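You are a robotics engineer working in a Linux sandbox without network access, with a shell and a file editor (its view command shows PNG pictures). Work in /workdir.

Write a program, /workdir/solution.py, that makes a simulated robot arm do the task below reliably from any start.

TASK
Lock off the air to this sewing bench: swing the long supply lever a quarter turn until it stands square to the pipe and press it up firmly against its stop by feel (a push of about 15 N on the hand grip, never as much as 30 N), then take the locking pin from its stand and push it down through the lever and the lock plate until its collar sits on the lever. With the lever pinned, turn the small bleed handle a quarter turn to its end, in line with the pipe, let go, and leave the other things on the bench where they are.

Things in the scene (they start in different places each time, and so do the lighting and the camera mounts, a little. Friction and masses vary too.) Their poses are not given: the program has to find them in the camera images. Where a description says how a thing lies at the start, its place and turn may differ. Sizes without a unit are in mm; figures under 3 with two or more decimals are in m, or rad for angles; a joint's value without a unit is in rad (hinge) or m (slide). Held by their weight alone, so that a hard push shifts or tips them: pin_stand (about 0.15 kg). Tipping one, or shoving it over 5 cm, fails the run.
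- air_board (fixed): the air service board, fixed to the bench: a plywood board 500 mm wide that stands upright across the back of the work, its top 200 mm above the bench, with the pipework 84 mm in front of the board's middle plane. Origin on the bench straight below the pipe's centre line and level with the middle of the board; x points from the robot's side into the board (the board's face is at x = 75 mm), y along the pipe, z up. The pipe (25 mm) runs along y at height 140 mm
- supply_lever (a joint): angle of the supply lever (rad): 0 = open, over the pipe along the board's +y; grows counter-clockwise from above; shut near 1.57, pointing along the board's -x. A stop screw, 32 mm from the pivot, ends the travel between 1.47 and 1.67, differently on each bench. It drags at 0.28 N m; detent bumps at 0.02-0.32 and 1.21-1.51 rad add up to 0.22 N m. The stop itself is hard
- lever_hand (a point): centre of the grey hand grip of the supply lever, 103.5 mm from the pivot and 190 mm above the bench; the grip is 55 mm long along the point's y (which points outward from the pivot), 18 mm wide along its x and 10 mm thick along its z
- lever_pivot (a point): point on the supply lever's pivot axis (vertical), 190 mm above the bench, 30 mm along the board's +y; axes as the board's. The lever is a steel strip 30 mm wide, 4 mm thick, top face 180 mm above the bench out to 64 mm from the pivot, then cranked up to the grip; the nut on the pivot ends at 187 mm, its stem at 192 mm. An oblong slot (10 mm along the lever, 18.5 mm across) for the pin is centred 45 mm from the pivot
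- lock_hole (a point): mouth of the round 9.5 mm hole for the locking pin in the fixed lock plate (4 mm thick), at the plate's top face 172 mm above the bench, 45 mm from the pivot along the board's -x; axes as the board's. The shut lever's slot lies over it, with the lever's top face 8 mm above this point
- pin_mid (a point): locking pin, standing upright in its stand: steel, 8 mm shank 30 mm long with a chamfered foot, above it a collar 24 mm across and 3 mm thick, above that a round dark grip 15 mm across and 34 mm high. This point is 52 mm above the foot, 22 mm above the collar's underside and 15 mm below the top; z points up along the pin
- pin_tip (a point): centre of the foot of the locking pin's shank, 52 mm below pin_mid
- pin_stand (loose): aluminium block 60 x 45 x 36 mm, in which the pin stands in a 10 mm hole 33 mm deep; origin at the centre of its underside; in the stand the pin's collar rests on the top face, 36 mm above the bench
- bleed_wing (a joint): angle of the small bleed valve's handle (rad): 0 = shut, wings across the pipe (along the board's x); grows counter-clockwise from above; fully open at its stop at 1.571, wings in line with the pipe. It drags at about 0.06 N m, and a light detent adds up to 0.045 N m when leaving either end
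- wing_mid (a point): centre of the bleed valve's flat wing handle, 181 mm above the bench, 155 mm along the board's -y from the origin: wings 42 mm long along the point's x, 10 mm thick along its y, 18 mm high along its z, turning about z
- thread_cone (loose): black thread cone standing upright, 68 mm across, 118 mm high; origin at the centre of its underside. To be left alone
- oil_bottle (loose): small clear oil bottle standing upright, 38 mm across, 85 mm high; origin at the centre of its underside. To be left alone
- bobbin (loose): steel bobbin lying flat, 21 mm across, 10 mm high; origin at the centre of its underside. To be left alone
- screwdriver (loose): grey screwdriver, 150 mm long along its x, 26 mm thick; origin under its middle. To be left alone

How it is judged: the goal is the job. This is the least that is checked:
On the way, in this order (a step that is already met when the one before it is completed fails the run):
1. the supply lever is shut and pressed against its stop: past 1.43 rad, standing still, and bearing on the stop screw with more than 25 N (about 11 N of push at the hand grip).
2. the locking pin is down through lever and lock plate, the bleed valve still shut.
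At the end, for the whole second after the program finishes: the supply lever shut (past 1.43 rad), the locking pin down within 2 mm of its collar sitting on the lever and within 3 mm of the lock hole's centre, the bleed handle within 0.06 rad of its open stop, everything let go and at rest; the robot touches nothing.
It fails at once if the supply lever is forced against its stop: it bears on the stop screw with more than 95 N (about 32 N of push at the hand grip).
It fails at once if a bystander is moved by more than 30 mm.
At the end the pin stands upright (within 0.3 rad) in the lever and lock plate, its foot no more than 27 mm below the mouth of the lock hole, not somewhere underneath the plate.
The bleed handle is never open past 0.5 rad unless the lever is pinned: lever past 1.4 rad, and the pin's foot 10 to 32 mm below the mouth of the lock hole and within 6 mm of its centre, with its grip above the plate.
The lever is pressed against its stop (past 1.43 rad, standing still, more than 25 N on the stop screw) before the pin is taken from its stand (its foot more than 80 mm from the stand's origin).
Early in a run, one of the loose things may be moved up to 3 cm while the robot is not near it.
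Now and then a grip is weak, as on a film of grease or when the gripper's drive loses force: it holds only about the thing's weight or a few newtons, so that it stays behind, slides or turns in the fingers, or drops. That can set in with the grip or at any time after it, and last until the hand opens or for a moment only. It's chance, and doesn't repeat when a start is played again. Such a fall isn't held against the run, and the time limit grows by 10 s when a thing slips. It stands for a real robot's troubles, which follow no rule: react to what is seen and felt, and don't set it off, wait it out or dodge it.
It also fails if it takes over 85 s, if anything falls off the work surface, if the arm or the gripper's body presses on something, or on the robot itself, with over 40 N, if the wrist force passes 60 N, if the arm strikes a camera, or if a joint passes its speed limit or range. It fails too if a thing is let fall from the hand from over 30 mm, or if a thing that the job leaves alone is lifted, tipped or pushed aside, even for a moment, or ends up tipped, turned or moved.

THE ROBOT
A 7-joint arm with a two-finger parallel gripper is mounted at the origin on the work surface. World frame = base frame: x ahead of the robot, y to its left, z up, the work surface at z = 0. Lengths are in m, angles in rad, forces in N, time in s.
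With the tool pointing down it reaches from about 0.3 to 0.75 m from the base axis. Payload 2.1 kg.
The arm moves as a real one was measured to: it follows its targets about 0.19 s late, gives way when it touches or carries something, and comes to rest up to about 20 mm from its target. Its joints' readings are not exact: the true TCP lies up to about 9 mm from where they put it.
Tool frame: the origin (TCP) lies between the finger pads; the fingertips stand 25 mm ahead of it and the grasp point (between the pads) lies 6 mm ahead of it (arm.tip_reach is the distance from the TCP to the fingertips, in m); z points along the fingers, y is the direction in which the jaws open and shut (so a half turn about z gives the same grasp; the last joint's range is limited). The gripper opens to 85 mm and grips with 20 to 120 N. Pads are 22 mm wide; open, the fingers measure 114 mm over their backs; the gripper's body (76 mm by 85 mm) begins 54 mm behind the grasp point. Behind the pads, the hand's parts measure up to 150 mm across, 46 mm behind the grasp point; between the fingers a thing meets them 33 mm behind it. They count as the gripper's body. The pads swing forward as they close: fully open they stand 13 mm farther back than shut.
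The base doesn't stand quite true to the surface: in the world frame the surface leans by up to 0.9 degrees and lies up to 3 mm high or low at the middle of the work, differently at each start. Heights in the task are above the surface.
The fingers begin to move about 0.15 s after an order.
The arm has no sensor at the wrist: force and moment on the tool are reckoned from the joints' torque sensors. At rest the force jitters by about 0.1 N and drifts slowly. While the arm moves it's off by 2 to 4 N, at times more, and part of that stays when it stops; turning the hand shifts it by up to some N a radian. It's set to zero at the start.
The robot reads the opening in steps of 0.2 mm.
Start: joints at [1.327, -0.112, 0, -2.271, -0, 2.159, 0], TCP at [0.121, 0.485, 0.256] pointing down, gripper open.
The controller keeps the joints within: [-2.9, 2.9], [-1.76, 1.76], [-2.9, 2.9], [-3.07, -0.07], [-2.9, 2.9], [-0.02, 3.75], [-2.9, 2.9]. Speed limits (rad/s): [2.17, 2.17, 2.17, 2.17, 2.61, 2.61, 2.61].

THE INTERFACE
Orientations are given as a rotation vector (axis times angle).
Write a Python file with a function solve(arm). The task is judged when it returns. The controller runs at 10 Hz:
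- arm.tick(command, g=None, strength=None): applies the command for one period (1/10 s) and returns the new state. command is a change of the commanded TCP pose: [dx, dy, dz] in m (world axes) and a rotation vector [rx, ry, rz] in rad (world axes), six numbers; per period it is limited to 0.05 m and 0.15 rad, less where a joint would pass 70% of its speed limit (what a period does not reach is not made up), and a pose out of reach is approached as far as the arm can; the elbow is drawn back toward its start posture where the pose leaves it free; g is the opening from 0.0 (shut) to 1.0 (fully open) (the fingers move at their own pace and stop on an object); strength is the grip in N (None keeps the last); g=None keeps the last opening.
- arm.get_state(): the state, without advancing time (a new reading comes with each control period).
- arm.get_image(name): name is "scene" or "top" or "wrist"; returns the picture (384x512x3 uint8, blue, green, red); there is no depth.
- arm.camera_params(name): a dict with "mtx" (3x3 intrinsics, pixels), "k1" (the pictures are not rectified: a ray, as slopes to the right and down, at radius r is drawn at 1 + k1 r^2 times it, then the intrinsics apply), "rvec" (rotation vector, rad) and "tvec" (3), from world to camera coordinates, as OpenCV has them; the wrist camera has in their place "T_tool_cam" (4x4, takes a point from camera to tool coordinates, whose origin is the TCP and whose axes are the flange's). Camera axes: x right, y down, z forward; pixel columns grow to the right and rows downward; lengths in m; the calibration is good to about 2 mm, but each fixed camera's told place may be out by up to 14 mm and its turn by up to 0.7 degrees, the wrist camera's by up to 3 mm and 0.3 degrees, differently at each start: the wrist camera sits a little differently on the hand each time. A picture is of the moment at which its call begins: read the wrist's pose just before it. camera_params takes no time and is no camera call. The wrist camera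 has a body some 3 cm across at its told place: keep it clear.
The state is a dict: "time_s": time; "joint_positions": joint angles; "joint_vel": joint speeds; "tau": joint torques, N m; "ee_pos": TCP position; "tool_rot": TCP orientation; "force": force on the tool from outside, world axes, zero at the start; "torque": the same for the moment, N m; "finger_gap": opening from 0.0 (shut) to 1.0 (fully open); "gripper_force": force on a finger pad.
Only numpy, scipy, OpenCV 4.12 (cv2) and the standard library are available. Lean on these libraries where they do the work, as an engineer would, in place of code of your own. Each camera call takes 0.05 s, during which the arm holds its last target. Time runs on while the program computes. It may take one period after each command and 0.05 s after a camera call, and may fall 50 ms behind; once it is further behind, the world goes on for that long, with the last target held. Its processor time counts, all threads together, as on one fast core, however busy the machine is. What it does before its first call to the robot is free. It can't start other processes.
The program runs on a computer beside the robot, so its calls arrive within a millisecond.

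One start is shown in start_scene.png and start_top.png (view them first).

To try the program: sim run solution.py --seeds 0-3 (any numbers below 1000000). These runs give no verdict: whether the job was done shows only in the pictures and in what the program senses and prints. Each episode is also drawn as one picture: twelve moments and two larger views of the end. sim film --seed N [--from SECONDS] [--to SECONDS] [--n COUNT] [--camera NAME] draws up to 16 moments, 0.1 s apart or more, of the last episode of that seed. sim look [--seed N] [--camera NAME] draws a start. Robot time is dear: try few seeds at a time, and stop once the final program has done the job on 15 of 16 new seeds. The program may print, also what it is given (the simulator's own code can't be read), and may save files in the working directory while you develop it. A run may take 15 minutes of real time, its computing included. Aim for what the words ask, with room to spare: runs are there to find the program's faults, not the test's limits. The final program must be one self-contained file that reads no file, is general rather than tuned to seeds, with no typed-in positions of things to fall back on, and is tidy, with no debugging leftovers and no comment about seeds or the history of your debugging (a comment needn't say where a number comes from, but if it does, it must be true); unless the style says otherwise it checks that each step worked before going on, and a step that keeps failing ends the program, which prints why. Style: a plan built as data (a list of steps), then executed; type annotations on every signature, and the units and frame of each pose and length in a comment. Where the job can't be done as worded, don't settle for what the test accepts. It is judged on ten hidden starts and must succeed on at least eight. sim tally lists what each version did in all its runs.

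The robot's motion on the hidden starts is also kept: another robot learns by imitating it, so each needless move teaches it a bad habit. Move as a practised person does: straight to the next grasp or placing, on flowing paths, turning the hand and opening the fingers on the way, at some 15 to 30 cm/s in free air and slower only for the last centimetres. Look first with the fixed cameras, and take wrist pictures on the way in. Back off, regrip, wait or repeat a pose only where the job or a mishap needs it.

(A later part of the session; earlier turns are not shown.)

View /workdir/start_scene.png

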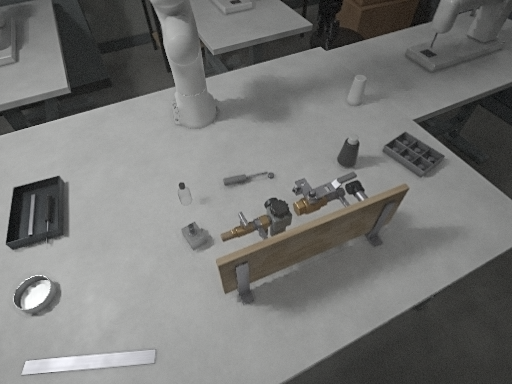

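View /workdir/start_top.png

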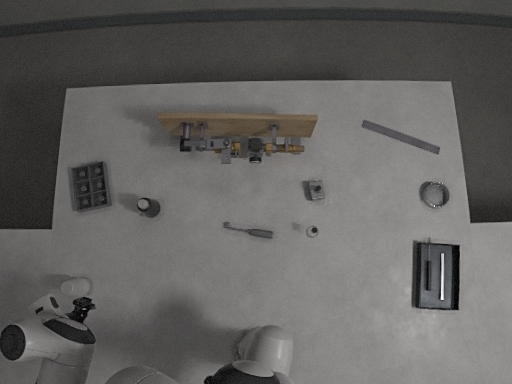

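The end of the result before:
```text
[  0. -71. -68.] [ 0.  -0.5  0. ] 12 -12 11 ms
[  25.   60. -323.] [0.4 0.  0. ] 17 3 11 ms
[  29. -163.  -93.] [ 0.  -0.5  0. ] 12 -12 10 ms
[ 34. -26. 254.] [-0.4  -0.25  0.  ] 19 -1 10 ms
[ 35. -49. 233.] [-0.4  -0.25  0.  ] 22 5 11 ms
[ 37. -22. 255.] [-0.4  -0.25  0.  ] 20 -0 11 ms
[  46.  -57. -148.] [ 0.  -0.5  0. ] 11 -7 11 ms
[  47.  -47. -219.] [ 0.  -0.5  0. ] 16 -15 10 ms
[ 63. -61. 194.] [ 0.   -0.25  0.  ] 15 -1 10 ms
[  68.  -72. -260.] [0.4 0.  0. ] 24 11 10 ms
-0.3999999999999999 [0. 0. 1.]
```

```bash
cd /workdir; sim run dev/run.py --seeds 46,37,3
```

```text
seed 46: ran (23.55 s)
  peaks (forces smoothed over 0.04 s; joint_speed as a share of its limit): {'wrist_N': 16.62, 'joint_speed': 0.63}
  printed:
    lever pressed against its stop at 1.66 rad with 16 N
    take the pin: the hand did not get down to the pin
    take the pin: the hand did not get down to the pin
    take the pin: the hand did not get down to the pin
    take the pin: the hand did not get down to the pin
    giving up at the step 'take the pin'
    /workdir/data/r_22243370.pkl
seed 37: ran (25.85 s)
  peaks (forces smoothed over 0.04 s; joint_speed as a share of its limit): {'wrist_N': 19.1, 'joint_speed': 0.51}
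  printed:
    lever pressed against its stop at 1.60 rad with 16 N
    carry the pin: the grip on the pin is weak
    pin seated
    bleed handle at 1.56 rad, its stop felt
    /workdir/data/r_22243454.pkl
seed 3: ran (25.05 s)
  peaks (forces smoothed over 0.04 s; joint_speed as a share of its limit): {'wrist_N': 18.89, 'joint_speed': 0.52}
  printed:
    lever pressed against its stop at 1.60 rad with 17 N
    pin seated
    bleed handle at 1.57 rad, its stop felt
    /workdir/data/r_22243107.pkl
seed 3 drawn, picture: /workdir/pics/film_14_3.png
seed 37 drawn, picture: /workdir/pics/film_14_37.png
seed 46 drawn, picture: /workdir/pics/film_14_46.png
3 run
```

```bash
cd /workdir/dev; python3 show.py 3370 t 9.5 15; python3 show.py 3370 fi 9.5 14; python3 show.py 3107 t 5.5 8.5
```

View /tmp/a.png

```text
9.55 take_p [ 438.  -167.4  180.9] [ 0.044 -0.455  0.034] [ 18.2 -16.9 -29.4   4.8] [ 1.5 -1.   1.2] -0.06 g44.9 0 p0.0
9.70 take_p [ 442.3 -170.8  167.7] [ 0.038 -0.48   0.046] [ 25.2 -12.9 -41.6   9.9] [ 1.8  0.  -0. ] 0.02 g44.9 0 p0.0
9.80 take_p [ 447.  -168.5  160.3] [ 0.033 -0.484  0.058] [ 25.2 -14.3 -44.7  15.6] [ 1.7 -0.6  1.6] -0.02 g44.9 0 p0.0
9.95 take_p [ 452.1 -166.1  146.9] [ 0.029 -0.487  0.07 ] [ 25.  -15.5 -42.7  19.2] [2.2 0.4 0.1] 0.08 g44.9 0 p0.0
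10.05 take_p [ 454.5 -166.8  140.4] [ 0.025 -0.487  0.061] [ 22.6 -14.7 -36.3  22.8] [1.6 0.  0.6] 0.02 g44.9 0 p0.0
10.20 take_p [ 458.6 -167.1  133.7] [ 0.032 -0.486  0.043] [ 18.2 -14.3 -35.8  16. ] [ 1.9 -0.   1. ] 0.01 g44.9 0 p0.0
10.30 take_p [ 461.9 -165.9  129.7] [ 0.035 -0.48   0.044] [ 14.8 -15.5 -38.7  12.9] [2.  0.1 1.1] 0.03 g44.9 0 p0.0
10.45 take_p [ 464.6 -164.7  122.5] [ 0.038 -0.476  0.048] [ 11.7 -16.8 -44.8  10. ] [1.1 0.5 1.3] 0.04 g44.9 0 p0.0
10.55 take_p [ 464.5 -164.8  116.6] [ 0.038 -0.476  0.048] [ 11.6 -16.7 -43.8  10.4] [ 2.3 -0.9  1.2] -0.04 g44.9 0 p0.0
10.70 take_p [ 463.3 -164.6  105.5] [ 0.04  -0.475  0.047] [ 12.3 -16.9 -37.2   8.1] [2.4 0.4 1.2] 0.05 g44.9 0 p0.0
10.80 take_p [ 462.4 -165.5   99.2] [ 0.041 -0.47   0.044] [ 13.  -15.9 -30.9   7.1] [ 1.7 -0.3  1.2] -0.01 g44.9 0 p0.0
10.95 take_p [ 462.3 -166.3   93.1] [ 0.043 -0.463  0.039] [ 12.8 -14.8 -24.8   5.2] [ 1.6 -0.5  0.4] -0.01 g44.9 0 p0.0
11.05 take_p [ 462.7 -166.2   91.5] [ 0.043 -0.462  0.04 ] [ 12.3 -14.9 -23.2   5.1] [ 1.8 -0.   0.2] -0.00 g44.9 0 p0.0
11.20 take_p [ 463.3 -166.    90.2] [ 0.042 -0.462  0.044] [ 11.3 -14.8 -21.7   6. ] [2.1 0.2 0.6] 0.03 g44.9 0 p0.0
11.30 take_p [ 463.4 -166.2   89.3] [ 0.041 -0.461  0.046] [ 11.1 -14.6 -20.8   7.1] [1.9 0.5 0.9] 0.05 g44.9 0 p0.0
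11.45 take_p [ 463.5 -165.8   87.8] [ 0.039 -0.461  0.051] [ 10.7 -14.9 -19.1   8.7] [1.5 0.1 1.4] 0.01 g44.9 0 p0.0
11.55 take_p [ 463.7 -165.5   87. ] [ 0.038 -0.461  0.054] [ 10.5 -15.2 -18.2   9.8] [2.  0.4 1.7] 0.04 g44.9 0 p0.0
11.70 take_p [ 464.2 -165.    85.8] [ 0.037 -0.461  0.059] [  9.8 -15.7 -16.8  11.5] [2.  0.5 0.7] 0.06 g44.9 0 p0.0
11.80 take_p [ 463.8 -166.8   85.6] [ 0.039 -0.458  0.047] [ 10.2 -13.8 -16.6   9.6] [ 1.2 -1.1  0.9] -0.06 g44.9 0 p0.0
11.95 take_p [ 463.8 -166.8   85.4] [ 0.045 -0.454  0.031] [ 10.1 -13.6 -16.2   3.1] [ 2.7 -0.1  2.3] 0.01 g44.9 0 p0.0
12.05 take_p [ 464.2 -165.7   85. ] [ 0.044 -0.454  0.035] [  9.8 -14.5 -15.7   3.7] [1.5 0.4 0.3] 0.02 g44.9 0 p0.0
12.20 take_p [ 464.3 -166.4   84.5] [ 0.038 -0.456  0.04 ] [  9.9 -13.6 -15.1   9.7] [ 2.7 -0.1  0.1] 0.02 g44.9 0 p0.0
12.30 take_p [ 464.4 -166.9   84.5] [ 0.036 -0.457  0.043] [  9.8 -13.2 -15.1  11.9] [ 2.3  0.5 -0.8] 0.05 g44.9 0 p0.0
12.45 take_p [ 465.  -166.    84.4] [ 0.035 -0.459  0.048] [  9.3 -14.  -14.9  13.3] [ 2.4 -0.1  0.8] 0.01 g44.9 0 p0.0
12.55 take_p [ 465.1 -166.2   84.7] [ 0.036 -0.459  0.044] [  9.1 -13.8 -15.2  12.3] [ 2.1 -0.3  1.6] 0.00 g44.9 0 p0.0
12.70 take_p [ 465.5 -165.9   85.2] [ 0.04  -0.458  0.034] [  8.7 -14.2 -15.6   7.9] [ 1.8 -1.   0.7] -0.05 g44.9 0 p0.0
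12.80 take_p [ 465.9 -165.2   85. ] [ 0.04  -0.458  0.036] [  8.4 -14.8 -15.4   8.5] [ 2.1 -0.1  0.8] 0.01 g44.9 0 p0.0
12.95 take_p [ 465.9 -166.5   84.5] [ 0.037 -0.459  0.039] [  8.4 -13.6 -14.9  11.2] [ 1.9 -0.3  1. ] 0.00 g44.9 0 p0.0
13.05  [ 465.9 -167.2   84.4] [ 0.038 -0.459  0.039] [-0.1  0.7  0.1 -1.3] [ 1.9  0.1 -0.2] -0.01 g44.9 0 p0.0
13.15 take_p [ 466.2 -167.5   86.2] [ 0.055 -0.445  0.036] [  1.1  -1.4  -1.6 -16.1] [ 1.5 -0.7  0.3] -0.01 g42.1 0 p0.0
13.30 take_p [ 466.9 -163.5   94.5] [ 0.058 -0.425  0.043] [  3.2 -10.4  -9.6 -14.6] [2.5 0.2 1.2] 0.03 g44.9 0 p0.0
13.40 take_p [ 468.  -161.6  100.3] [ 0.058 -0.435  0.041] [  4.  -15.7 -17.9 -12.3] [ 0.8 -0.6  1.9] -0.02 g44.9 0 p0.0
13.55 take_p [ 467.8 -163.   102.7] [ 0.051 -0.449  0.039] [  5.5 -16.9 -25.6  -2.5] [ 2.7 -0.2  0.5] 0.01 g44.9 0 p0.0
13.65 take_p [ 466.  -163.9  101.8] [ 0.049 -0.459  0.038] [  7.3 -16.  -28.3  -0.7] [2.3 0.2 0.1] 0.03 g44.9 0 p0.0
13.80 take_p [ 463.2 -164.6   99.2] [ 0.05  -0.469  0.037] [ 10.3 -15.5 -28.5  -2.2] [1.4 1.1 0.5] 0.08 g44.9 0 p0.0
13.90 take_p [ 462.4 -164.7   97.3] [ 0.05  -0.469  0.037] [ 11.1 -15.5 -26.6  -2. ] [ 2.3 -0.   1.3] 0.02 g44.9 0 p0.0
14.05 take_p [ 462.8 -164.8   95. ] [ 0.051 -0.467  0.035] [ 10.8 -15.6 -24.4  -2.7] [2.4 0.1 2. ] 0.02 g44.9 0 p0.0
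14.15 take_p [ 463.4 -164.8   94.2] [ 0.051 -0.466  0.034] [ 10.2 -15.6 -23.6  -3.2] [ 1.7 -0.5  1.7] -0.00 g44.9 0 p0.0
14.30 take_p [ 463.8 -164.9   93.8] [ 0.051 -0.466  0.034] [  9.7 -15.4 -23.3  -2.9] [2.6 0.  1.6] 0.04 g44.9 0 p0.0
14.40 take_p [ 463.9 -165.1   93.8] [ 0.051 -0.466  0.033] [  9.7 -15.2 -23.3  -3.4] [ 3.  -0.   1.6] 0.02 g44.9 0 p0.0
14.55 take_p [ 464.  -165.3   93.8] [ 0.053 -0.466  0.031] [  9.6 -15.1 -23.3  -4.9] [ 2.3 -0.1  1.4] 0.03 g44.9 0 p0.0
14.65 take_p [ 464.1 -165.4   93.8] [ 0.053 -0.466  0.03 ] [  9.5 -15.  -23.3  -5.3] [ 2.6 -0.1  1.3] 0.02 g44.9 0 p0.0
14.80 take_p [ 464.4 -165.3   93.8] [ 0.054 -0.466  0.029] [  9.2 -15.  -23.2  -6.2] [2.2 0.2 1.3] 0.03 g44.9 0 p0.0
14.90 take_p [ 464.6 -165.5   93.7] [ 0.055 -0.466  0.028] [  9.  -14.8 -23.1  -7. ] [ 1.5 -0.2  1.9] -0.01 g44.9 0 p0.0
9.55 stand [ 483.  -181.4    8.6  667.8    0.     0.1] 0.81 146 [0.76 0.25 0.93]
9.80 stand [ 482.7 -181.1    8.6  661.8   -0.     0.1] 0.79 160 [0.64 0.23 0.72]
10.05 stand [ 482.1 -181.3    8.3  662.1   -0.1    0. ] 0.77 178 [0.58 0.2  0.6 ]
10.30 stand [ 481.5 -181.3    7.8  660.6   -0.    -0. ] 0.75 189 [0.54 0.19 0.53]
10.55 stand [ 481.1 -181.     7.8  662.2   -0.1   -0.1] 0.74 198 [0.51 0.18 0.48]
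10.80 stand [ 480.4 -180.6    7.9  665.6   -0.1   -0.1] 0.68 208 [0.52 0.17 0.45]
11.05 stand [ 480.  -180.5    8.   664.4   -0.1   -0.1] 0.73 210 [0.5  0.15 0.44]
11.30 stand [ 479.9 -180.4    8.4  663.3   -0.1   -0.1] 0.75 211 [0.47 0.15 0.4 ]
11.55 stand [ 479.6 -180.4    8.6  662.5   -0.1   -0.1] 0.77 206 [0.46 0.14 0.4 ]
11.80 stand [ 479.8 -179.7    8.8  662.8   -0.1   -0.2] 0.68 212 [0.48 0.15 0.39]
12.05 stand [ 480.  -179.8    8.9  663.2   -0.1   -0.2] 0.67 206 [0.47 0.15 0.39]
12.30 stand [ 479.9 -179.7    9.   662.4   -0.1   -0.2] 0.70 215 [0.45 0.15 0.38]
12.55 stand [ 480.  -179.8    9.1  663.5   -0.1   -0.2] 0.69 211 [0.48 0.15 0.39]
12.80 stand [ 480.1 -179.9    9.2  662.1   -0.    -0.2] 0.68 209 [0.46 0.15 0.39]
13.15 stand [ 479.1 -179.6   10.1  623.6   -0.1   -0.3] 0.71 209 [0.52 0.15 0.48]
13.40 stand [ 479.2 -179.6   10.   623.1   -0.1   -0.3] 0.48 206 [0.48 0.21 0.49]
13.40 stand [ 480.9 -179.2   10.8  628.5   -0.    -0.3] 0.54 203 [0.48 0.21 0.49]
13.40 stand [ 478.  -179.8    9.9  623.4   -0.1   -0.3] 0.09 211 [0.94 0.33 0.67]
13.65 stand [ 479.4 -180.2   10.1  624.6   -0.1   -0.3] 0.66 206 [0.43 0.16 0.43]
13.90 stand [ 479.3 -180.1   10.   624.2   -0.1   -0.3] 0.67 205 [0.44 0.15 0.41]
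5.55 shut_l [527.3  86.7 201.5] [-0.298  0.007  0.001] [ -5.2 -12.3   3.9 140.2] [ 2.5  0.6 -3.4] -0.07 g22.6 2 p4.0
5.65 shut_l [525.6  79.7 201.4] [-0.223  0.004  0.003] [ -4.   -8.9   4.  100.5] [ 3.1  0.7 -3.7] -0.04 g22.6 2 p4.0
5.75 shut_l [524.6  74.6 201.7] [-0.169  0.004  0.002] [-3.5 -7.4  3.7 74.1] [ 2.3  0.4 -3.8] -0.11 g22.6 2 p4.0
5.85 shut_l [524.   70.5 202. ] [-0.13   0.004  0.002] [-3.1 -6.8  3.5 54.3] [ 1.  -0.2 -4. ] -0.08 g22.6 1 p4.0
5.95 shut_l [523.3  66.4 202.2] [-0.102  0.004  0.002] [-2.6 -5.3  3.3 37.2] [ 2.4 -0.5 -3.8] -0.07 g22.6 1 p4.0
6.05 shut_l [522.9  62.8 202.3] [-0.084  0.005  0.002] [-2.2 -4.2  3.2 20.5] [ 1.5  1.4 -3.2] -0.05 g22.6 1 p4.0
6.15 shut_l [522.7  60.5 202.3] [-0.074  0.005  0.002] [-2.  -4.4  3.3 14.4] [ 1.6  1.4 -2.8] -0.07 g22.6 2 p4.0
6.25 shut_l [522.6  58.6 202.3] [-0.068  0.005  0.002] [-1.8 -4.8  3.3 17.9] [ 1.5  0.6 -2.5] -0.08 g22.6 2 p4.0
6.35 shut_l [522.5  56.4 202.3] [-0.06   0.005  0.002] [-1.6 -5.4  3.4 25. ] [ 0.6  1.6 -3.9] -0.06 g22.6 2 p4.0
6.45 shut_l [522.5  54.2 202.3] [-0.049  0.005  0.003] [-1.3 -5.7  3.4 33. ] [ 1.4  6.3 -4. ] -0.11 g22.6 5 p4.0
6.55 shut_l [522.5  54.  202.3] [-0.031  0.005  0.003] [-1.1 -7.8  3.4 37.2] [ 3.3  6.4 -4.8] -0.10 g22.6 4 p4.0
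6.65 shut_l [522.7  53.7 202.4] [-0.012  0.004  0.003] [-1.1 -9.1  3.3 33.2] [ 4.4  7.5 -5.9] -0.10 g22.6 4 p6.0
6.75 shut_l [523.   53.4 202.4] [0.007 0.004 0.003] [ -1.2 -10.    3.3  26.2] [ 5.   9.3 -8.1] -0.12 g22.6 5 p7.7
6.85 shut_l [523.1  53.1 202.4] [0.023 0.003 0.003] [ -1.3 -10.4   3.3  18. ] [  4.5  10.9 -10.1] -0.17 g22.6 6 p8.9
6.95 shut_l [523.2  52.9 202.4] [0.034 0.003 0.003] [ -1.4 -10.5   3.4   9.5] [  5.1  12.  -10. ] -0.18 g22.6 7 p9.6
7.05 shut_l [523.3  52.8 202.4] [0.041 0.002 0.004] [ -1.4 -10.7   3.4   5.6] [ 5.4 12.  -9.4] -0.21 g22.6 7 p10.0
7.15 shut_l [523.4  52.7 202.4] [0.045 0.002 0.004] [ -1.4 -10.9   3.4   4.1] [ 5.7 12.3 -9.8] -0.23 g22.6 7 p10.3
7.25 shut_l [523.4  52.7 202.4] [0.048 0.002 0.004] [ -1.4 -11.    3.4   3.1] [ 6.1 12.5 -9.4] -0.23 g22.6 7 p10.5
7.35 shut_l [523.4  52.7 202.3] [0.049 0.002 0.004] [ -1.4 -11.1   3.4   2.2] [ 5.4 12.9 -9.8] -0.24 g22.6 8 p10.7
7.45 shut_l [523.4  52.6 202.3] [0.05  0.002 0.005] [ -1.4 -11.1   3.4   1.6] [ 5.1 13.2 -9.8] -0.24 g22.6 8 p10.7
7.55 shut_l [523.4  52.6 202.3] [0.051 0.002 0.005] [ -1.4 -11.2   3.4   1.3] [  5.5  13.  -10. ] -0.26 g22.6 8 p10.7
7.65 shut_l [523.4  52.7 202.3] [0.052 0.002 0.005] [-0.  -0.1  0.  -0.4] [ 5.5 11.4 -9.1] -0.25 g22.6 7 p9.7
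7.75 shut_l [523.4  53.1 202.2] [0.051 0.002 0.006] [ 0.  -0.5  0.2 -0.1] [ 3.6  5.7 -4.7] -0.19 g22.6 4 p3.2
7.85 shut_l [523.4  53.7 202.2] [0.052 0.002 0.006] [ 0.  -1.1  0.2 -1.1] [ 1.9 -0.4 -2.1] -0.13 g22.6 1 p0.0
7.95 shut_l [523.4  53.9 202.2] [0.053 0.002 0.006] [ 0.1 -1.2  0.2 -1.5] [ 0.2 -2.5 -1.1] -0.10 g28.4 0 p0.0
8.05 shut_l [523.4  54.  202.1] [0.053 0.002 0.006] [ 0.1 -1.3  0.2 -1.6] [ 0.5 -2.4 -0.7] -0.10 g43.2 0 p0.0
8.15 take_p [523.4  54.  202.1] [0.053 0.002 0.006] [ 0.1 -1.3  4.  -1.6] [ 0.1 -2.6 -1.3] -0.10 g44.9 0 p0.0
8.25 take_p [523.7  54.1 202.6] [0.053 0.001 0.007] [-0.2 -1.5 11.  -1.8] [ 0.2 -2.4 -2. ] -0.09 g44.9 0 p0.0
8.35 take_p [524.3  54.5 205.9] [0.054 0.001 0.007] [-0.8 -1.9 17.9 -2.5] [ 0.3 -2.6 -1.9] -0.11 g44.9 0 p0.0
8.45 take_p [524.7  54.6 212.9] [0.054 0.002 0.007] [-3.8 -7.9 21.1 -3.6] [-0.7 -2.1 -2.4] -0.10 g44.9 0 p0.0
```

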